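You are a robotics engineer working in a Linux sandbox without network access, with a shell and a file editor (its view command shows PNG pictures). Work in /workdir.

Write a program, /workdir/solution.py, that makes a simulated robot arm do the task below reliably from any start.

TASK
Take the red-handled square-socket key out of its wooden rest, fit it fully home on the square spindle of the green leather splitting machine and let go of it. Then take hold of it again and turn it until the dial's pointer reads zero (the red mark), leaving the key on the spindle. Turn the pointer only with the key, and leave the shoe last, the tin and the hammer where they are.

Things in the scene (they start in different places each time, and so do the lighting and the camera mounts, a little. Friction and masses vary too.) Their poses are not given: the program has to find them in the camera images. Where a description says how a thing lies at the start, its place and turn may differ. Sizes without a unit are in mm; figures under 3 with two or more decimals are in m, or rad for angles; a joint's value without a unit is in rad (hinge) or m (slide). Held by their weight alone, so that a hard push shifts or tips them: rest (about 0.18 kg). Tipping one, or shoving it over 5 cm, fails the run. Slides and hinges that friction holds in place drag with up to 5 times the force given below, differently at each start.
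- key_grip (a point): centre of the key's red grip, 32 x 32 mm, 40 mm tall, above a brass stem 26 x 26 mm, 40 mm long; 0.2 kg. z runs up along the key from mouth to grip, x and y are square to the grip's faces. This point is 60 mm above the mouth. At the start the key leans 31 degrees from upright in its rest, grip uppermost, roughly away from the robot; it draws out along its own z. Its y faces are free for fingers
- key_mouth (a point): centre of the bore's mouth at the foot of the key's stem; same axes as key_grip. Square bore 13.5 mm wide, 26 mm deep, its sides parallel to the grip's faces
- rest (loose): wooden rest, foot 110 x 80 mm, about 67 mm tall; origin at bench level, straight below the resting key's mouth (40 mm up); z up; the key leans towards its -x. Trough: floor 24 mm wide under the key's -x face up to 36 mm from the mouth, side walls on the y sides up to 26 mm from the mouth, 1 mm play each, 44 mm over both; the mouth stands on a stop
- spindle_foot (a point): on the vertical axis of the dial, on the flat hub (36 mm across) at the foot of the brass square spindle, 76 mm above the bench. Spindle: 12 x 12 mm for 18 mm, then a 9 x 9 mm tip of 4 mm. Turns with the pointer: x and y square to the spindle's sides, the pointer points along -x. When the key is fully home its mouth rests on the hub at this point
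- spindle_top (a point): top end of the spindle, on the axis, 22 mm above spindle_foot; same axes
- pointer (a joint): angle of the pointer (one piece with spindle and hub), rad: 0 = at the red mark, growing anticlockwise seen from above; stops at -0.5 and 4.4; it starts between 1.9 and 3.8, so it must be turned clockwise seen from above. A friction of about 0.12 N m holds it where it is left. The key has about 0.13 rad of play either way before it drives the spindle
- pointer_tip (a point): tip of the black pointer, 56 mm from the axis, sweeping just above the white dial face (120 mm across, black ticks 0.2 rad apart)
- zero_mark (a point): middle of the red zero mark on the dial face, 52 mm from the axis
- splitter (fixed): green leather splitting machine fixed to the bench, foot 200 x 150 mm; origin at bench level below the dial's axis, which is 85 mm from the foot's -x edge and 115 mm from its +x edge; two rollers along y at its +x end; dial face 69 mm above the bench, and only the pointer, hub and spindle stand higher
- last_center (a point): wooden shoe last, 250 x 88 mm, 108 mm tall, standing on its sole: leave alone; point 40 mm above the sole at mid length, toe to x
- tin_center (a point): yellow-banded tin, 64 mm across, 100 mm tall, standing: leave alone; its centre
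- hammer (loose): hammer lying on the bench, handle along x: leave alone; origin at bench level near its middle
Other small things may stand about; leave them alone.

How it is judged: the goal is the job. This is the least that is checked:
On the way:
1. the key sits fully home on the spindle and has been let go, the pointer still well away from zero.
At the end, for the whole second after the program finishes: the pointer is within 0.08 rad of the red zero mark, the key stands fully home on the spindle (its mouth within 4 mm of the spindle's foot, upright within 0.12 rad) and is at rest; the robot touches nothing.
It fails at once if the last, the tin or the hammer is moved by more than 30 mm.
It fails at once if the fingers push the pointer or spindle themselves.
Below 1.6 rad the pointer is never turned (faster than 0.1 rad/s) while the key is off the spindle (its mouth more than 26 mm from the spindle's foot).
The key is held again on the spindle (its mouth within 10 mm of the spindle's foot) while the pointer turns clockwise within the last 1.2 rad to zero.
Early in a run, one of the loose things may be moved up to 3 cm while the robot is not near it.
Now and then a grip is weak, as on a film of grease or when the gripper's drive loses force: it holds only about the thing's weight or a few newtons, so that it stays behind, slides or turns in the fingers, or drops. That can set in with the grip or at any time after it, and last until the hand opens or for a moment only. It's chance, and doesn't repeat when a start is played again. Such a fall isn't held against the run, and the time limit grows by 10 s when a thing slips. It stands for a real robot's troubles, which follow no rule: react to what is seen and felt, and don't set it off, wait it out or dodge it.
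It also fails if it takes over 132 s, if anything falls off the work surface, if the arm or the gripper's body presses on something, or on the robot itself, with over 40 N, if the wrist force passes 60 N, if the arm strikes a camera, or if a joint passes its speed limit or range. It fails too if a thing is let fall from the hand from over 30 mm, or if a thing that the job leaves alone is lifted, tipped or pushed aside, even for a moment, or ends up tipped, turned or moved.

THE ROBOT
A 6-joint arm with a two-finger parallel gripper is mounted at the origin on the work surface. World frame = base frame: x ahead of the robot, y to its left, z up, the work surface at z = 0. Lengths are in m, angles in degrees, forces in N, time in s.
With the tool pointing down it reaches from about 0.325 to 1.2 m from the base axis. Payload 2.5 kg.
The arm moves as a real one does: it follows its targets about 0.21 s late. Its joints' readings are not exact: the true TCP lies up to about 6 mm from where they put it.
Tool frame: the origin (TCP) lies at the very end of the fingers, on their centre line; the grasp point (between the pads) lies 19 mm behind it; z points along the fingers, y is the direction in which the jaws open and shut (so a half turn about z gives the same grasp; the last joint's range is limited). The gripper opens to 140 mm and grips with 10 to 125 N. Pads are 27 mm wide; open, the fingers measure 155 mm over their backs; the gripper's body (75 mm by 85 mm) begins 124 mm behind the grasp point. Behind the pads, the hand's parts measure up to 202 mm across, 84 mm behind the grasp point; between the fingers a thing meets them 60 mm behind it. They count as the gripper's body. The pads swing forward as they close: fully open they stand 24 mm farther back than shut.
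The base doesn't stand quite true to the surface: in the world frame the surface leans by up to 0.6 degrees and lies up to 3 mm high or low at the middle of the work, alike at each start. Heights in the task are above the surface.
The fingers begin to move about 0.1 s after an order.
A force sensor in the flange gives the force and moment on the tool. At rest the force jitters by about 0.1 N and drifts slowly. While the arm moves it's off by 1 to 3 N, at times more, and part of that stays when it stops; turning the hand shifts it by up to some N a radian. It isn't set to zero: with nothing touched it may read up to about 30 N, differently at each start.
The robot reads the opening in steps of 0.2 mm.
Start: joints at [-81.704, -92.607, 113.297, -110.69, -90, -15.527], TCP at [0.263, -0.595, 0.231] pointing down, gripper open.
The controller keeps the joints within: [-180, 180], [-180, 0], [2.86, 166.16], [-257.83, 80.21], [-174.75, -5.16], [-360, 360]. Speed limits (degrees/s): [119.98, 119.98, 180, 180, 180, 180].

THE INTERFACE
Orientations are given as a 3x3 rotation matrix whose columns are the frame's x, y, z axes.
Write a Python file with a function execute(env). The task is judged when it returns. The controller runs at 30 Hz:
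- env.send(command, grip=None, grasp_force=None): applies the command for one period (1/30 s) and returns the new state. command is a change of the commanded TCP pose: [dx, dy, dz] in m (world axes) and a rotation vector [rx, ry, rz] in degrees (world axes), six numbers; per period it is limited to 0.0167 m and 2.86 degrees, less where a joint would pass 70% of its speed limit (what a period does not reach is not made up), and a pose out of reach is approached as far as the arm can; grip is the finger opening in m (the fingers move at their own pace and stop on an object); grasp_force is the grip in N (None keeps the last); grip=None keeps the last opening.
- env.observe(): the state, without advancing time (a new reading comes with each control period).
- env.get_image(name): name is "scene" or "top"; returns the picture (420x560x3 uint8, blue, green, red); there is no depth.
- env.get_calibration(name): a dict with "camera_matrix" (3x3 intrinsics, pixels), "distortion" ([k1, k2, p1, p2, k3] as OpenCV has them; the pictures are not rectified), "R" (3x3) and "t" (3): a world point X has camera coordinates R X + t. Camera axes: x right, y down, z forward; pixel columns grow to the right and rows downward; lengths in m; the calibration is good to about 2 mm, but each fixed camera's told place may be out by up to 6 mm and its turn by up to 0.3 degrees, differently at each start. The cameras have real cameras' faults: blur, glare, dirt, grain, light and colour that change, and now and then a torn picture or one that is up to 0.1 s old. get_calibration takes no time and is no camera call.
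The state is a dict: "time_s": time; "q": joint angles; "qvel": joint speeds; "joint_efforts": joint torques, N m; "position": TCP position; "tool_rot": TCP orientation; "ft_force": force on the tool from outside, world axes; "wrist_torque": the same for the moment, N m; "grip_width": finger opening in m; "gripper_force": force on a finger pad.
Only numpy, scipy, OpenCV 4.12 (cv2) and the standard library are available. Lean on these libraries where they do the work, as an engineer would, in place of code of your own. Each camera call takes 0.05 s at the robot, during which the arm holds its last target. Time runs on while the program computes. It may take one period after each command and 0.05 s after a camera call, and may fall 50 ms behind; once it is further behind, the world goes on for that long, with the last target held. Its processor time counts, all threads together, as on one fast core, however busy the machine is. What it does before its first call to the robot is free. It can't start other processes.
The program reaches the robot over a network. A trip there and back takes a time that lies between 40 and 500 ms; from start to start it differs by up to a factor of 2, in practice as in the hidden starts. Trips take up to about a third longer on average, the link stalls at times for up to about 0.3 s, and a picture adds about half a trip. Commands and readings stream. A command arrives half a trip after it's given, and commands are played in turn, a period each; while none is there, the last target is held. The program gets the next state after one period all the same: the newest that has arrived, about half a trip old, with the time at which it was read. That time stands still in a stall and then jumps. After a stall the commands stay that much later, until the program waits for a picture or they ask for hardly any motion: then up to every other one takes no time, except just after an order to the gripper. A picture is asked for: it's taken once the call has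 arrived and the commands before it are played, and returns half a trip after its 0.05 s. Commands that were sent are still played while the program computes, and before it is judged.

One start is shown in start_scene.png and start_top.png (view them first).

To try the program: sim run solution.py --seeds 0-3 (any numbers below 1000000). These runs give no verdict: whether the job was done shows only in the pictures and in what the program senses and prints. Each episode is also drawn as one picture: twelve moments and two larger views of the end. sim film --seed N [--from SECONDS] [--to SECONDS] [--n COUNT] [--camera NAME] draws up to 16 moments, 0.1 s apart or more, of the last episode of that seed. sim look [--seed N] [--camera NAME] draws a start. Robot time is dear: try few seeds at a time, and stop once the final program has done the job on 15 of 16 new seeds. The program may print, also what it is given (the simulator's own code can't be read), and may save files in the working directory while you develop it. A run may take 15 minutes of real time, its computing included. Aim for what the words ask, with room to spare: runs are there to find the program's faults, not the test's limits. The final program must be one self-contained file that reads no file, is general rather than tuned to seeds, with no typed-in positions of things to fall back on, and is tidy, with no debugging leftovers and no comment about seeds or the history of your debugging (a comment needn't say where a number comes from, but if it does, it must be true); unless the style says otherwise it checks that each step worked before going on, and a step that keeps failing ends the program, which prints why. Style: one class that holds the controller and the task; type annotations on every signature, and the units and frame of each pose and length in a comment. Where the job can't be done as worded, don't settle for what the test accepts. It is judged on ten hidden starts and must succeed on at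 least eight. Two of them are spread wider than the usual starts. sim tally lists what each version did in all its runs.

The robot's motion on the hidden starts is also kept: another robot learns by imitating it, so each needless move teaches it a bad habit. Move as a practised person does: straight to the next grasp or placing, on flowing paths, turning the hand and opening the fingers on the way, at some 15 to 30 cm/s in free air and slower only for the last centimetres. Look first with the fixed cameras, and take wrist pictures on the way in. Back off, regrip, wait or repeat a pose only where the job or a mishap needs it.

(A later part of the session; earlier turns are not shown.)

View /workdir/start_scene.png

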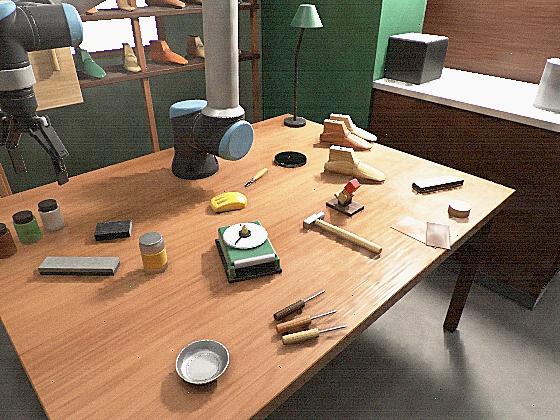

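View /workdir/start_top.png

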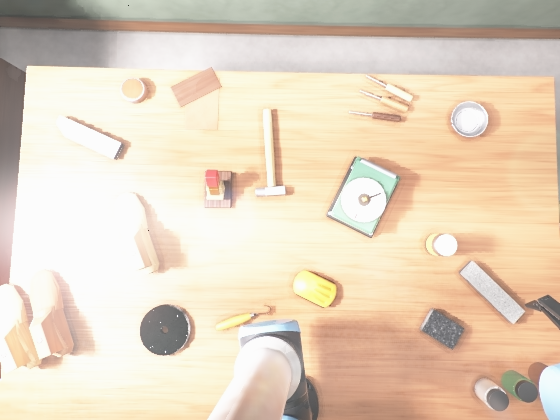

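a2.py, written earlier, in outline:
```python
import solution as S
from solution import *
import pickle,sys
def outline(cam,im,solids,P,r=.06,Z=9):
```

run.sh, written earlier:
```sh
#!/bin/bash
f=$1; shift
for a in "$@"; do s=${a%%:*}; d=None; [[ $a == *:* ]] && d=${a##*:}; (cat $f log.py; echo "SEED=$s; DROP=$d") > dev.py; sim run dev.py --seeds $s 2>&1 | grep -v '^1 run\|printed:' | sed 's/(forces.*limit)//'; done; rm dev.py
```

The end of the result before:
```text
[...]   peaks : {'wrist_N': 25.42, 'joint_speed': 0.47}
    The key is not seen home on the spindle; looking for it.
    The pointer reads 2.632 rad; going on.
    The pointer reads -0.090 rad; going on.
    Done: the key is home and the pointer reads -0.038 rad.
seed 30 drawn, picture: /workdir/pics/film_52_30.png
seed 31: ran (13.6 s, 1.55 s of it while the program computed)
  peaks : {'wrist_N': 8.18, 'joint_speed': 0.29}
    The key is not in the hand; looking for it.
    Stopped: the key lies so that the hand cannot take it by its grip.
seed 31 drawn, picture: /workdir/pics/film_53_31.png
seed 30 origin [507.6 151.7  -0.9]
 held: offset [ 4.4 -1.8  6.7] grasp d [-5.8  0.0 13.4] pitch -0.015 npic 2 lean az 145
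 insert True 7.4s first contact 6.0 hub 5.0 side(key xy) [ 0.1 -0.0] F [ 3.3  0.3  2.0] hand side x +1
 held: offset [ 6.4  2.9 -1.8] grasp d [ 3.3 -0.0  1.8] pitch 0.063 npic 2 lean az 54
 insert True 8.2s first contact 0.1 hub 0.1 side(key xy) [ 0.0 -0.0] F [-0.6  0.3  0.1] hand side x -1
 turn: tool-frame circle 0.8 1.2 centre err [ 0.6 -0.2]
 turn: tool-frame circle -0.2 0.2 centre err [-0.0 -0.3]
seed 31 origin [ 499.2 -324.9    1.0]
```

```bash
cd /workdir; python3 - <<'E'
from a2 import *
o=[]
for s in(30,31):
  D=pickle.load(open(f'data/r{s}.pkl','rb'));P=D['N']['ev'][0]['post'];print(s,'key0',D['N']['ev'][0]['r'][:3,3]*1000)
  for e in D['N']['ev']:
    K=e.get('r');t=D['S'][min(e['i0'],len(D['S'])-1)][2]['time_s']
    print('%.1f'%t,e['name'],(K[:3,3]*1000,K[:3,2]*100) if isinstance(K,np.ndarray) else K)
    if e['name'] in('search_key','see_held_key') and isinstance(K,np.ndarray) and len(o)<8:
        o+=[outline(P['cameras'][n],im,key_solids(P['cameras'][n],K),K[:3,3]-(0,0,.02),.09) for n,im,*_ in D['I'][e['j1']-2:e['j1']]]
cv2.imwrite('z.png',np.vstack([np.hstack(o[:4]),np.hstack(o[4:])]))
E
```

View /workdir/z.png

```text
30 key0 [ 531.5 -234.5   90.6]
2.0 survey (array([ 531.5, -234.5,   90.6]), array([ 41.8, -30.1,  85.7]))
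2.0 pick_from_rest (array([ 562.1, -256.5,  131.7]), array([  7.1,  -5.1, -99.6]))
4.8 follow_rest (array([ 531.5, -234.5,   90.6]), array([ 41.8, -30.1,  85.7]))
6.0 close True
11.2 see_held_key (array([ 506.9,  153.2,  179.8]), array([ -1.2,   0.9, 100.0]))
11.2 insert True
18.6 regrip False
23.8 close False
25.4 withdraw None
29.6 see_seated_key None
29.6 search_key (array([ 354.0,  257.6,   18.7]), array([ 42.3, -90.4,   5.6]))
29.6 withdraw None
33.0 read_pointer True
33.0 pick_up (array([ 353.4,  258.6,  168.1]), array([-27.8,  45.2, -84.8]))
48.6 close True
54.4 see_held_key (array([ 511.6,  159.1,  176.7]), array([  3.7,   5.1,  99.8]))
54.4 insert True
62.5 regrip True
66.1 close True
66.2 turn True
69.2 withdraw None
72.1 see_seated_key (array([ 507.3,  151.3,  134.7]), array([ 4.3, -1.0, 99.9]))
72.1 read_pointer True
72.1 regrip True
74.7 close True
74.8 turn True
76.8 withdraw None
78.3 see_seated_key (array([ 507.7,  150.9,  134.8]), array([  3.9,   0.5,  99.9]))
78.3 read_pointer True
31 key0 [ 634.1  214.9   93.0]
1.6 survey (array([ 634.1,  214.9,   93.0]), array([51.4, -2.8, 85.7]))
1.6 pick_from_rest (array([ 671.7,  212.9,  134.1]), array([  8.7,  -0.5, -99.6]))
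5.7 follow_rest (array([ 634.1,  214.9,   93.0]), array([51.4, -2.8, 85.7]))
7.0 close True
9.2 search_key (array([ 641.5,  207.9,  108.3]), array([ 76.3, -39.8, -51.0]))
9.2 withdraw None
10.7 read_pointer True
10.7 pick_up None
```

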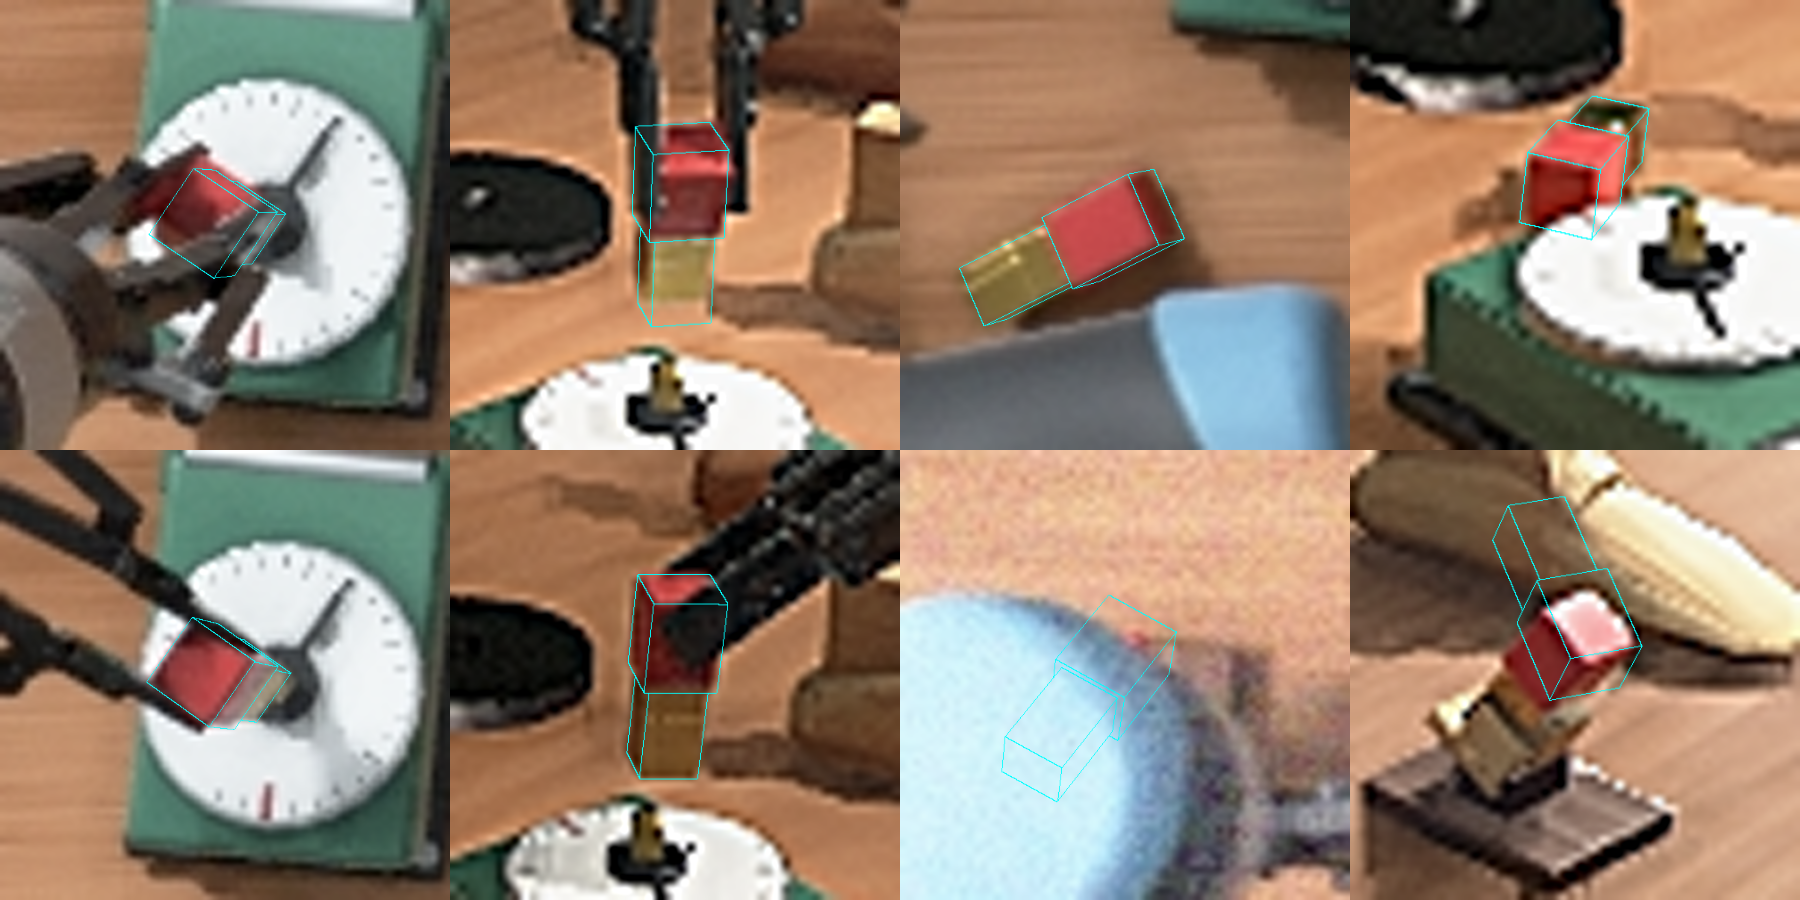

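```bash
cd /workdir && cat -n solution.py | sed -n 1,560p
```

```bash
cd /workdir && cat -n solution.py | sed -n 560,860p
```

```bash
cd /workdir && cat -n solution.py | sed -n '860,$p'; cat run.sh log.py b3.py
```

```text
     1	"""Fit the square-socket key on the splitter's spindle, let go, and turn the dial to zero.
     2	
     3	Things are found by fitting drawn models of them to the two fixed cameras' pictures. The key is
     4	carried at an angle to the hand, so that both cameras see it above the spindle: measured there,
     5	relative to the dial, the errors of the cameras and of the arm drop out. Touch does the rest.
     6	
     7	Lengths are in m and angles in rad, unless a comment says otherwise. A pose is a 4x4 matrix in
     8	the world frame, unless a comment names another. The key's frame is key_grip, the hand's the TCP.
     9	"""
    10	from collections.abc import Callable, Iterator, Sequence
    11	from typing import Any
    12	
    13	import cv2
    14	import numpy as np
    15	from scipy.ndimage import gaussian_filter1d
    16	from scipy.spatial.distance import cdist
    17	from scipy.spatial.transform import Rotation
    18	
    19	Array = np.ndarray
    20	Camera = dict[str, Array]                   # as env.get_calibration gives it
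    21	Views = dict[str, tuple[Camera, Array]]     # camera name -> calibration, picture
    22	Solid = tuple[float, Array]                 # drawing order (low first), a prism's corners (m, world)
    23	Model = Callable[[Array, str], list[Solid]]  # parameters, camera name -> what that camera sees
    24	Colour = tuple[int, int, int]               # blue, green, red
    25	Window = tuple[int, int, int, int]          # left, top, width, height (pixels)
    26	
    27	PERIOD = 1 / 30           # s
    28	DIAL_HEIGHT = 0.069       # m above the bench
    29	HUB_HEIGHT = 0.076        # m above the bench
    30	SHOULDER_HEIGHT = 0.018   # m above the hub: top of the spindle's full section
    31	SPINDLE_HEIGHT = 0.022    # m above the hub
    32	GRIP_HEIGHT = 0.060       # m, key frame: from the mouth to the grip's centre
    33	MOUTH = np.array([0, 0, -GRIP_HEIGHT])  # m, key frame
    34	GRIP_WIDTH = 0.032        # m
    35	REST_LEAN = np.radians(31)
    36	RESTING_HEIGHT = 0.040 + GRIP_HEIGHT * np.cos(REST_LEAN)  # m above the bench: the grip's centre
    37	EXTRA_LEAN = 0.05         # rad by which the key, once picked, is seen to lean beyond the rest's angle
    38	PLAY = 0.134              # rad the key turns before it drives the spindle
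    39	WIND_UP = 0.040, 0.19     # rad, and rad per N m, by which fingers and socket give under the torque
    40	PAD_DEPTH = 0.019         # m, hand frame: from the TCP back to the grasp point
    41	WRIST = np.array([0, 0, -0.360])  # m, hand frame: where the last two joints' axes cross
    42	SIDE_STEP = 0.174         # m by which the wrist stands to the left of the arm's plane
    43	
    44	OPENING = 0.075           # m between the open fingers
    45	NARROW_OPENING = 0.055    # m, for a fallen key that may lie close to other things
    46	SOFT_GRIP, FIRM_GRIP = 10.0, 90.0  # N
    47	HOVER = 0.030             # m from the spindle's top up to the mouth while the key is measured
    48	FAST, NEAR, TOUCH = 0.28, 0.10, 0.004  # m/s: in free air, close to things, where contact is due
    49	TURN_SPEED = 1.2          # rad/s
    50	LAST_JOINT_RANGE = 5.2    # rad either way, leaving room for the play and for rough estimates
    51	RAMP = 0.35               # s to gather or lose speed
    52	SETTLE = 0.3              # s for the arm to catch up with its target
    53	ZERO_TOLERANCE = 0.055    # rad of pointer error that is left uncorrected
    54	TRIES = 4
    55	
    56	SUBPIXELS = 6
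    57	BOX_FACES = np.array([[0, 1, 5, 4], [1, 2, 6, 5], [2, 3, 7, 6], [3, 0, 4, 7], [4, 5, 6, 7], [3, 2, 1, 0]])
    58	GRID_STEP = 0.003         # m
    59	GRID_X = np.arange(0.15, 1.05, GRID_STEP)  # m, world: the part of the bench that is searched
    60	GRID_Y = np.arange(-0.60, 0.60, GRID_STEP)
    61	
    62	
    63	# ---------------------------------------------------------------- geometry
    64	
    65	def pose(position: Sequence[float] | Array = (0, 0, 0), turn: Sequence[float] | Array = (0, 0, 0)) -> Array:
    66	    """The transform with this position (m) and rotation vector (rad)."""
    67	    result = np.eye(4)
    68	    result[:3, :3] = cv2.Rodrigues(np.array(turn, float))[0]
    69	    result[:3, 3] = position
    70	    return result
    71	
    72	
    73	def place(frame: Array, points: Array) -> Array:
    74	    """Points (m) given in a frame, in that frame's parent."""
    75	    return points @ frame[:3, :3].T + frame[:3, 3]
    76	
    77	
    78	def turn_between(start: Array, end: Array) -> Array:
    79	    """Rotation vector (rad, world axes) from one pose to another."""
    80	    return Rotation.from_matrix(end[:3, :3] @ start[:3, :3].T).as_rotvec()
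    81	
    82	
    83	def progress(time: float, duration: float) -> float:
    84	    """Share of a move done at this time (s); with its smooth ramps it ends at duration + RAMP."""
    85	    def run(t: float) -> float:
    86	        return t - RAMP / 2 if t > RAMP else max(0.0, t / 2 - RAMP / (2 * np.pi) * np.sin(np.pi * max(t, 0) / RAMP))
    87	    return (run(time) - run(time - duration)) / duration
    88	
    89	
    90	def base_angle(hand: Array) -> float:
    91	    """The first joint's angle (rad) at this hand pose."""
    92	    x, y, _ = place(hand, WRIST)
    93	    return float(np.arctan2(y, x) - np.arcsin(min(1.0, SIDE_STEP / np.hypot(x, y))))
    94	
    95	
    96	def wrist_turn(start: Array, end: Array) -> float:
    97	    """About how far (rad) the last joint turns between two hand poses that point downwards."""
    98	    return base_angle(end) - base_angle(start) - float(turn_between(start, end)[2])
    99	
   100	
   101	def arm_links(hand: Array) -> tuple[Array, Array] | None:
   102	    """The arm at this hand pose as 7 x 12 spheres, upper arm first and gripper last: their centres
   103	    (m, world) and radii (m). None if the pose is out of comfortable reach."""
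   104	    upper, fore, wrist_length = 0.6127, 0.5716, 0.120  # m
   105	    tip, along, wrist = hand[:3, 3], hand[:3, 2], place(hand, WRIST)
   106	    if np.hypot(*wrist[:2]) < 0.24:
   107	        return None
   108	    ahead, left = pose(turn=(0, 0, base_angle(hand)))[:3, :2].T
   109	    axis = np.cross(along, left)
   110	    axis /= np.linalg.norm(axis)
   111	    shoulder = np.array([0, 0, 0.181])
   112	    knuckle = wrist - wrist_length * axis
   113	    fore_end = knuckle - SIDE_STEP * left
   114	    span = fore_end - shoulder
   115	    reach = np.linalg.norm(span)
   116	    if not 0.25 < reach < 1.12:
   117	        return None
   118	    rise = np.arctan2(span[2], span @ ahead) + np.arccos((reach**2 + upper**2 - fore**2) / (2 * reach * upper))
   119	    elbow = shoulder + upper * (np.cos(rise) * ahead + np.array([0, 0, np.sin(rise)]))
   120	    links = [(shoulder + 0.176 * left, elbow + 0.176 * left, 0.065),
   121	             (elbow + 0.24 * left, elbow - 0.02 * left, 0.07),
   122	             (elbow + 0.04 * left, fore_end + 0.04 * left, 0.05),
   123	             (fore_end - 0.01 * left, knuckle + 0.05 * left, 0.05),
   124	             (knuckle - 0.05 * axis, wrist + 0.05 * axis, 0.05),
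   125	             (wrist - 0.05 * along, tip - 0.24 * along, 0.05),
   126	             (tip - 0.24 * along, tip - 0.16 * along, 0.042)]
   127	    return np.vstack([np.linspace(a, b, 12) for a, b, _ in links]), np.repeat([r for _, _, r in links], 12)
   128	
   129	
   130	def self_clearance(links: tuple[Array, Array]) -> float:
   131	    """Gap (m) between the upper arm and the wrist with its gripper."""
   132	    centres, radii = links
   133	    return float((cdist(centres[:12], centres[36:]) - radii[:12, None] - radii[36:]).min())
   134	
   135	
   136	def sight_clearance(links: tuple[Array, Array], camera: Camera, point: Array) -> float:
   137	    """Gap (m) between the arm and a camera's line of sight to a point (m, world)."""
   138	    centres, radii = links
   139	    return float((cdist(np.linspace(point, eye(camera), 80), centres) - radii).min())
   140	
   141	
   142	# ---------------------------------------------------------------- cameras
   143	
   144	def eye(camera: Camera) -> Array:
   145	    """Where the camera is (m, world)."""
   146	    return -camera["R"].T @ camera["t"]
   147	
   148	
   149	def project(camera: Camera, points: Array) -> Array:
   150	    """Pixels of points (m, world) held in an array of any shape; OpenCV's lens model, without its Jacobian."""
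   151	    seen = points @ camera["R"].T + camera["t"]
   152	    x, y = seen[..., 0] / seen[..., 2], seen[..., 1] / seen[..., 2]
   153	    k1, k2, p1, p2, k3 = camera["distortion"]
   154	    r2 = x * x + y * y
   155	    radial = 1 + r2 * (k1 + r2 * (k2 + r2 * k3))
   156	    bent = np.stack([x * radial + 2 * p1 * x * y + p2 * (r2 + 2 * x * x),
   157	                     y * radial + 2 * p2 * x * y + p1 * (r2 + 2 * y * y)], -1)
   158	    return bent * np.diag(camera["camera_matrix"])[:2] + camera["camera_matrix"][:2, 2]
   159	
   160	
   161	def across_sight(camera: Camera, point: Array) -> Array:
   162	    """Matrix that drops a vector's part along the line of sight to a point (m, world)."""
   163	    ray = point - eye(camera)
   164	    return np.eye(3) - np.outer(ray, ray) / (ray @ ray)
   165	
   166	
   167	def triangulate(views: Views, places: dict[str, Array], height: float) -> Array:
   168	    """The point (m, world) that best agrees with each camera's place (x, y) for it at about this height."""
   169	    weights = np.diag([0.0, 0.0, 3.0])
   170	    total = weights @ (0, 0, height)
   171	    for name, (camera, _) in views.items():
   172	        point = np.append(places[name], height)
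   173	        weights = weights + across_sight(camera, point)
   174	        total = total + across_sight(camera, point) @ point
   175	    return np.linalg.solve(weights, total)
   176	
   177	
   178	def sample(camera: Camera, picture: Array, points: Array) -> Array:
   179	    """The picture's values at a grid of points (m, world)."""
   180	    pixels = project(camera, points).astype(np.float32)
   181	    return cv2.remap(picture, pixels, None, cv2.INTER_LINEAR, borderMode=cv2.BORDER_REPLICATE).astype(np.float32)
   182	
   183	
   184	def plan_view(camera: Camera, picture: Array, height: float) -> Array:
   185	    """The picture laid on the search grid at this height (m, world)."""
   186	    x, y = np.meshgrid(GRID_X, GRID_Y, indexing="ij")
   187	    return sample(camera, picture, np.stack([x, y, np.full_like(x, height)], -1))
   188	
   189	
   190	def grid_peak(score: Array, near: Array | None = None, radius: float = 0.03) -> Array:
   191	    """Place (x, y in m, world) of the best score on the search grid, if need be near another place."""
   192	    if near is not None:
   193	        score = np.where(np.hypot(GRID_X[:, None] - near[0], GRID_Y - near[1]) < radius, score, -np.inf)
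   194	    row, column = np.unravel_index(score.argmax(), score.shape)
   195	    return np.array([GRID_X[row], GRID_Y[column]])
   196	
   197	
   198	def window(camera: Camera, points: Array, margin: int) -> Window:
   199	    """The part of the picture around points (m, world), with a margin in pixels."""
   200	    pixels = project(camera, points)
   201	    low = np.clip(np.floor(pixels.min(0)) - margin, 0, (555, 415)).astype(int)
   202	    high = np.clip(np.ceil(pixels.max(0)) + margin + 1, low + 5, (560, 420)).astype(int)
   203	    return low[0], low[1], high[0] - low[0], high[1] - low[1]
   204	
   205	
   206	def window_around(camera: Camera, centre: Array, radius: float) -> Window:
   207	    """The part of the picture within about a radius (m) of a point (m, world)."""
   208	    return window(camera, centre + radius * np.vstack([camera["R"], -camera["R"]]), 0)
   209	
   210	
   211	def crop(picture: Array, part: Window) -> Array:
   212	    left, top, width, height = part
   213	    return picture[top:top + height, left:left + width].astype(np.float32)
   214	
   215	
   216	def redness(picture: Array) -> Array:
   217	    """About 0.45 on the key's grip, 0.1 on the bench, 0 on grey and -0.15 on brass, in light or shade."""
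   218	    smooth = cv2.GaussianBlur(picture.astype(np.float32), (0, 0), 0.8)
   219	    blue, green, red = cv2.split(smooth)
   220	    return np.clip((red - 2 * green + blue) / (np.maximum(red, green) + 30), -0.3, 0.45)
   221	
   222	
   223	# ---------------------------------------------------------------- models of the things
   224	
   225	def prism(outline: Array, low: float, high: float) -> Array:
   226	    """Corners (m) of an upright prism whose sizes are in mm."""
   227	    return np.vstack([np.c_[outline, np.full(len(outline), z)] for z in (low, high)]) / 1000
   228	
   229	
   230	def box(x0: float, x1: float, y0: float, y1: float, z0: float, z1: float) -> Array:
   231	    """Corners (m) of a box whose limits are in mm."""
   232	    return prism(np.array([[x0, y0], [x1, y0], [x1, y1], [x0, y1]]), z0, z1)
   233	
   234	
   235	def disc(radius: float, z0: float, z1: float) -> Array:
   236	    """Corners (m) of an upright cylinder whose sizes are in mm."""
   237	    angles = np.linspace(0, 2 * np.pi, 48, endpoint=False)
   238	    return prism(radius * np.c_[np.cos(angles), np.sin(angles)], z0, z1)
   239	
   240	
   241	# Splitter frame: foot, body, upper roller, dial, zero mark.
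   242	SPLITTER = [box(-85, 115, -75, 75, 0, 10), box(-74.5, 100, -62, 62, 10, 63), box(95, 106, -55, 55, 42, 60),
   243	            disc(60, 69, 69), box(-59, -45, -2, 2, 69, 69.3)]
   244	# Splitter frame, turned with the pointer: pointer, hub, spindle, tip.
   245	ROTOR = [box(-56, -16, -1.4, 1.4, 71, 73), disc(18, 70, 76), box(-6, 6, -6, 6, 76, 94),
   246	         box(-4.5, 4.5, -4.5, 4.5, 94, 98)]
   247	# Rest frame: foot and post. Key frame: the trough's stop, floor and side walls.
   248	REST = [box(-61, 49, -40, 40, 0, 12), box(-19, 20, -25, 25, 12, 30)]
   249	TROUGH = [box(-20, 22, -22, 22, -70, -60), box(-20, -13, -12, 12, -60, -24),
   250	          box(-20, 13, 14, 22, -60, -34), box(-20, 13, -22, -14, -60, -34)]
   251	# Hand frame, shut on the grip: one finger's tip, shank and back.
   252	FINGER = [box(-13, 13, 15, 21.5, -28, -4), box(-13, 13, 15, 21.5, -100, -28), box(-9, 9, 21.5, 28.5, -100, -32)]
   253	
   254	BENCH, BLACK, GREEN, STEEL, WHITE = (95, 130, 185), (50, 50, 50), (110, 140, 80), (190, 190, 190), (235, 235, 235)
   255	RED, BRASS, DARK_WOOD, PALE_WOOD = (65, 60, 200), (45, 110, 155), (60, 65, 85), (130, 180, 205)
   256	SPLITTER_COLOURS = [BLACK, GREEN, STEEL, WHITE, RED, BLACK, BLACK, BRASS, BRASS]
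   257	REST_COLOURS = [RED, BRASS, DARK_WOOD, DARK_WOOD] + [PALE_WOOD] * 4
   258	
   259	
   260	def splitter_solids(origin: Array, zero_yaw: float, rotor_yaw: float) -> list[Solid]:
   261	    """The splitter at its origin (m, world), with the yaws (world) of its body and of its pointer's frame."""
   262	    body, rotor = pose(origin, (0, 0, zero_yaw)), pose(origin, (0, 0, rotor_yaw))
< truncated lines 263-331 >
...1d(0, np.flatnonzero(shares.any((0, 1))))
   332	    return present, soften(np.ascontiguousarray(shares[..., present]))
   333	
   334	
   335	def linearise(name: str, camera: Camera, picture: Array, backdrop: Array | None, model: Model, guess: Array,
   336	              steps: Array, focus: Sequence[int], tie: float) -> tuple[Array, Array, float]:
   337	    """Normal equations (per step) of one view, and the share of its contrast that the model explains.
   338	
   339	    Each face takes the colour that suits the picture best, tied to that of its solid with the weight
   340	    of some pixels; the background follows the backdrop picture if there is one. Only the pixels on
   341	    and around the solids in focus count."""
   342	    solids = model(guess, name)
   343	    chosen = [solids[index] for index in focus]
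   344	    part = window(camera, np.vstack([corners for _, corners in chosen]), 3)
   345	    mask = cv2.dilate(paint(camera, chosen, part, 1), cv2.getStructuringElement(cv2.MORPH_ELLIPSE, (7, 7))).ravel() > 0
   346	    if mask.sum() < 50:
   347	        return np.zeros((len(guess), len(guess))), np.zeros(len(guess)), 0.0
   348	    seen = crop(picture, part).reshape(-1, 3)[mask]
   349	    mean = seen.mean(0)
   350	    seen -= mean
   351	    behind = np.zeros_like(seen) if backdrop is None else crop(backdrop, part).reshape(-1, 3)[mask] / 50
   352	    behind -= behind.mean(0)
   353	    present, shares = coverage(paint(camera, solids, part, SUBPIXELS))
   354	    basis = np.c_[shares[mask], shares[mask, :1] * behind]
   355	    owner = np.r_[(present + 5) // 6, -1, -2, -3]
   356	    kin = owner[:, None] == owner
   357	    restraint = tie * (np.eye(len(owner)) - kin / kin.sum(1)) + 0.05 * np.eye(len(owner))
   358	    weights = np.ones(len(seen))
   359	    for _ in range(3):
   360	        solver = np.linalg.solve((basis.T * weights) @ basis + restraint, basis.T * weights)
   361	        colours = solver @ seen
   362	        residual = seen - basis @ colours
   363	        misfit = (residual**2).sum(1)
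   364	        scale = 4 * (np.median(misfit) + 12)
   365	        weights = 1 / (1 + misfit / scale)
   366	
   367	    palette = np.zeros((256, 1, 4), np.uint8)  # the fourth layer marks the background
   368	    palette[:, 0, :3] = mean
   369	    palette[present, 0, :3] = np.clip(mean + colours[:-3], 0, 255)
   370	    palette[0, 0, 3] = 255
   371	    pattern = behind @ colours[-3:] / 255
   372	
   373	    def draw(trial: list[Solid]) -> Array:
   374	        fine = cv2.LUT(cv2.merge([paint(camera, trial, part, SUBPIXELS)] * 4), palette)
   375	        layers = soften(cv2.resize(fine, part[2:], interpolation=cv2.INTER_AREA))[mask]
   376	        return layers[:, :3] + layers[:, 3:] * pattern
   377	
   378	    slopes = np.zeros((len(guess), residual.size))
   379	    for index, step in enumerate(np.diag(steps)):
   380	        more, less = model(guess + step, name), model(guess - step, name)
   381	        if not all(np.array_equal(a[1], b[1]) for a, b in zip(more, less)):
   382	            change = (draw(more) - draw(less)) / 2
   383	            slopes[index] = (change - basis @ (solver @ change)).ravel()
   384	    weighted = slopes * weights.repeat(3) / scale
   385	    explained = 1 - (weights @ misfit) / (weights @ (seen**2).sum(1) + 1)
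   386	    return weighted @ slopes.T, weighted @ residual.ravel(), float(explained)
   387	
   388	
   389	def fit(views: Views, model: Model, guess: Array, steps: Sequence[float], focus: Sequence[int],
   390	        spread: Sequence[float] | float = np.inf, backdrops: dict[str, Array] | None = None,
   391	        tie: float = 0.3) -> tuple[Array, float]:
   392	    """Refine a model's parameters by robust Gauss-Newton; also gives the share explained in the worst view.
   393	
   394	    A step is a change that moves the model about half a pixel; the spread is how far the guess may be out."""
   395	    steps = np.array(steps)
   396	    prior = np.diag((steps / spread)**2 + 1e-4)
   397	    moved, move = np.zeros(len(steps)), np.zeros(len(steps))
   398	    for _ in range(14):
   399	        terms = [linearise(name, camera, picture, backdrops[name] if backdrops else None, model,
   400	                           guess + moved * steps, steps, focus, tie) for name, (camera, picture) in views.items()]
   401	        matrices, vectors, explained = zip(*terms)
   402	        update = np.linalg.solve(prior + sum(matrices), sum(vectors) - prior @ moved)
   403	        move = np.clip(1.2 * update + 0.6 * move * (update * move > 0), -3, 3)
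   404	        moved += move
   405	        if np.abs(move).max() < 0.1:
   406	            break
   407	    return guess + moved * steps, min(explained)
   408	
   409	
   410	def likest(views: Views, model: Model, guesses: list[Array], colours: Sequence[Colour], centre: Array,
   411	           radius: float) -> Array:
   412	    """The guess that, with its solids drawn in these colours, correlates best with the pictures
   413	    within a radius (m) of a point (m, world)."""
   414	    palette = np.vstack([BENCH, np.repeat(colours, 6, 0)]).astype(np.float32)
   415	    scores = np.zeros(len(guesses))
   416	    for name, (camera, picture) in views.items():
   417	        part = window_around(camera, centre, radius)
   418	        seen = crop(picture, part)
   419	        for index, guess in enumerate(guesses):
   420	            drawn = cv2.GaussianBlur(palette[paint(camera, model(guess, name), part, 3)[1::3, 1::3]], (3, 3), 0)
   421	            scores[index] += cv2.matchTemplate(seen, drawn[2:-2, 2:-2], cv2.TM_CCOEFF_NORMED).max()
   422	    return guesses[scores.argmax()]
   423	
   424	
   425	def reddest(views: Views, backdrops: dict[str, Array], model: Model,
   426	            guesses: list[Array]) -> tuple[Array, Array] | None:
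   427	    """Shift each guess for the key onto the red that is seen, and score its colours: the shifted guesses
   428	    and their costs, or None if a camera sees no red. The parameters begin with the grip's centre
   429	    (m, world) and the solids with grip and stem."""
   430	    centre = guesses[0][:3]
   431	    expected = np.r_[0, [0.42] * 6, [-0.15] * 6, np.zeros(243)]
   432	    looks, slopes = [], []
   433	    for name, (camera, picture) in views.items():
   434	        part = window_around(camera, centre, 0.075)
   435	        red = redness(crop(picture, part))
   436	        _, _, stats, middles = cv2.connectedComponentsWithStats((red > max(0.65 * red.max(), 0.15)).astype(np.uint8))
   437	        if len(stats) < 2 or stats[1:, cv2.CC_STAT_AREA].max() < 8:
   438	            return None
   439	        middle = middles[1 + stats[1:, cv2.CC_STAT_AREA].argmax()]
   440	        looks.append((name, camera, part, red, redness(crop(backdrops[name], part)), middle))
   441	        slopes.append((project(camera, centre + 0.001 * np.eye(3)) - project(camera, centre)).T / 0.001)
   442	    shifted, costs = np.array(guesses), np.zeros(len(guesses))
   443	    for index, guess in enumerate(shifted):
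   444	        for _ in range(2):
   445	            misses = []
   446	            for name, camera, part, _, _, middle in looks:
   447	                labels = paint(camera, model(guess, name), part, 3)[1::3, 1::3]
   448	                rows, columns = np.nonzero((labels >= 1) & (labels <= 6))
   449	                misses.append(middle - (columns.mean(), rows.mean()) if len(rows) else np.zeros(2))
   450	            guess[:3] += np.linalg.lstsq(np.vstack(slopes), np.concatenate(misses), rcond=None)[0]
   451	        for name, camera, part, red, behind, _ in looks:
   452	            labels = paint(camera, model(guess, name), part, 3)[1::3, 1::3]
   453	            costs[index] += ((red - np.where(labels == 0, behind, expected[labels]))**2).sum()
   454	    return shifted, costs
   455	
   456	
   457	# ---------------------------------------------------------------- finding the things
   458	
   459	def darkest_spoke(views: Views, origins: dict[str, Array]) -> tuple[float, float]:
   460	    """Yaw (world) of the pointer's frame, given each camera's place for the splitter's origin (m, world),
   461	    and the pointer's contrast in grey levels. The red channel hides the zero mark."""
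   462	    angles, radii = np.meshgrid(np.radians(np.arange(0, 360, 0.5)), np.linspace(0.027, 0.047, 14), indexing="ij")
   463	    spokes = np.stack([-radii * np.cos(angles), -radii * np.sin(angles), np.full_like(radii, 0.072)], -1)
   464	    contrast = 0
   465	    for name, (camera, picture) in views.items():
   466	        shade = gaussian_filter1d(sample(camera, picture, origins[name] + spokes)[..., 2], 4, axis=0, mode="wrap")
   467	        dip = np.minimum(np.roll(shade, 24, 0), np.roll(shade, -24, 0)) - shade
   468	        contrast = contrast + (1 if name == "top" else 0.4) * np.maximum(dip, 0).mean(1)
   469	    return float(angles[contrast.argmax(), 0]), float(contrast.max())
   470	
   471	
   472	def find_splitter(views: Views) -> tuple[dict[str, Array], float, float, float]:
   473	    """Each camera's place for the dial (x, y in m, world), the yaws (world) of the body and of the
   474	    pointer's frame, and the quality of the fit."""
   475	    radius = np.hypot(*np.mgrid[-24:25, -24:25]) * GRID_STEP
   476	    template = np.select([radius < 0.018, radius < 0.060], [-2, 1], -1).astype(np.float32)
   477	    likeness, total = {}, 0
   478	    for name, (camera, picture) in views.items():
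   479	        plan = plan_view(camera, picture, DIAL_HEIGHT)
   480	        likeness[name] = np.pad(cv2.matchTemplate(plan.mean(2), template, cv2.TM_CCOEFF_NORMED), 24)
   481	        green = np.clip((plan[..., 1] - plan[..., 2]) / (plan[..., 1] + plan[..., 2] + 30), -0.05, 0.1)
   482	        total = total + cv2.dilate(likeness[name], np.ones((7, 7))) + np.minimum(10 * cv2.blur(green, (49, 49)), 0.3)
   483	    top, scene = (grid_peak(likeness[name], grid_peak(total)) for name in ("top", "scene"))
   484	
   485	    def model(p: Array, name: str) -> list[Solid]:
   486	        return splitter_solids(np.append(p[:2] if name == "top" else p[2:4], 0), p[4], p[5])
   487	
   488	    guesses = [np.r_[top, scene, yaw, 0] for yaw in np.arange(-np.pi, np.pi, 0.12)]
   489	    guess = likest(views, model, guesses, SPLITTER_COLOURS, np.append(top, 0.04), 0.14)
   490	    guess[5], _ = darkest_spoke(views, {"top": np.append(top, 0), "scene": np.append(scene, 0)})
   491	    found, quality = fit(views, model, guess, [0.0015] * 4 + [0.02, 0.05], focus=[0, 1], tie=10)
   492	    zero_yaw = found[4]
   493	    found[5], _ = darkest_spoke(views, {"top": np.append(found[:2], 0), "scene": np.append(found[2:4], 0)})
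   494	    found, _ = fit(views, model, found, [0.001] * 4 + [0.04, 0.04], focus=[3, 8], spread=[0.003] * 4 + [0.002, 0.1],
   495	                   tie=10)
   496	    return {"top": found[:2], "scene": found[2:4]}, zero_yaw, found[5], quality
   497	
   498	
   499	def red_map(views: Views, height: float) -> Array:
   500	    """How well a red block at this height (m, world) suits the views, on the search grid."""
   501	    maps = [cv2.GaussianBlur(plan_view(camera, np.maximum(redness(picture), 0), height), (0, 0), 0.012 / GRID_STEP)
   502	            for camera, picture in views.values()]
   503	    return 0.7 * np.min(maps, 0) + 0.3 * np.max(maps, 0)
   504	
   505	
   506	def find_resting_key(views: Views, near: Array, height: float,
   507	                     yaws: Array) -> tuple[dict[str, Array], float, float]:
   508	    """Each camera's place (x, y in m, world) for the grip of the key in its rest, near a place and at this
   509	    height (m, world), the rest's yaw (world), about one of those given, and the quality of the fit."""
   510	    names = list(views)
   511	    places = np.concatenate([grid_peak(red_map({name: views[name]}, height), near, 0.05) for name in names])
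   512	
   513	    def model(p: Array, name: str) -> list[Solid]:
   514	        return rest_solids(views[name][0], np.append(p[1:].reshape(-1, 2)[names.index(name)], height), p[0])
   515	
   516	    guesses = [np.r_[yaw, places] for yaw in yaws]
   517	    guess = likest(views, model, guesses, REST_COLOURS, np.append(places[:2], height - 0.04), 0.08)
   518	    found, quality = fit(views, model, guess, [0.05] + [0.0015] * len(places), focus=[0, 2])
   519	    return dict(zip(names, found[1:].reshape(-1, 2))), found[0], quality
   520	
   521	
   522	def find_loose_key(views: Views, backdrops: dict[str, Array], grip: Array,
   523	                   leans: Sequence[float]) -> tuple[Array, float] | None:
   524	    """Pose of the key with its grip near a point (m, world) and about one of these leans from upright,
   525	    and the quality of the fit."""
   526	    def model(p: Array, name: str) -> list[Solid]:
   527	        return key_solids(views[name][0], pose(p[:3], p[3:6]) @ pose(turn=(0, 0, p[6])) @ pose(turn=(0, p[7], 0)))
   528	
   529	    guesses = [np.r_[grip, 0, 0, 0, yaw, lean] for lean in leans
   530	               for yaw in np.arange(0, 2 * np.pi if np.sin(lean) > 0.1 else np.pi / 2, np.pi / 12)]
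   531	    scored = reddest(views, backdrops, model, guesses)
   532	    if scored is None:
   533	        return None
   534	    best = scored[0][scored[1].argmin()]
   535	    found, quality = fit(views, lambda p, name: model(np.r_[p, best[6:]], name), best[:6], [0.0015] * 3 + [0.05] * 3,
   536	                         [0, 1], [0.01] * 3 + [0.03, 0.03, 0.3], backdrops, tie=5)
   537	    return pose(found[:3], found[3:]) @ pose(turn=(0, 0, best[6])) @ pose(turn=(0, best[7], 0)), quality
   538	
   539	
   540	def find_held_key(views: Views, backdrops: dict[str, Array], key: Array,
   541	                  hand: Array) -> tuple[Array, Array, float] | None:
   542	    """Poses of the upright key and of the hand that holds it, given those expected, and the quality of the fit.
   543	
   544	    Fitted are the grip's centre, the key's swing and roll between the pads, the hand's shift along its
   545	    x and z, and the key's trim in each view."""
   546	    x_axis, jaws, z_axis = hand[:3, :3].T
   547	
   548	    def poses(p: Array) -> tuple[Array, Array]:
   549	        turn = p[3] * jaws + p[4] * np.cross(jaws, key[:3, 2])
   550	        shift = p[5] * x_axis + ((p[:3] - key[:3, 3]) @ jaws) * jaws + p[6] * z_axis
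   551	        return pose(p[:3], turn) @ pose(-key[:3, 3]) @ key, pose(shift) @ hand
   552	
   553	    def model(p: Array, name: str) -> list[Solid]:
   554	        return held_solids(views[name][0], *poses(p), p[7] if name == "top" else p[8])
   555	
   556	    swings = [0.0] + [sign * angle for angle in np.arange(0.12, 1.0, 0.12) for sign in (1, -1)]
   557	    scored = reddest(views, backdrops, model, [np.r_[key[:3, 3], swing, 0, 0, 0, 0.7, 0.5] for swing in swings])
   558	    if scored is None:
   559	        return None
   560	    guesses, costs = scored
```

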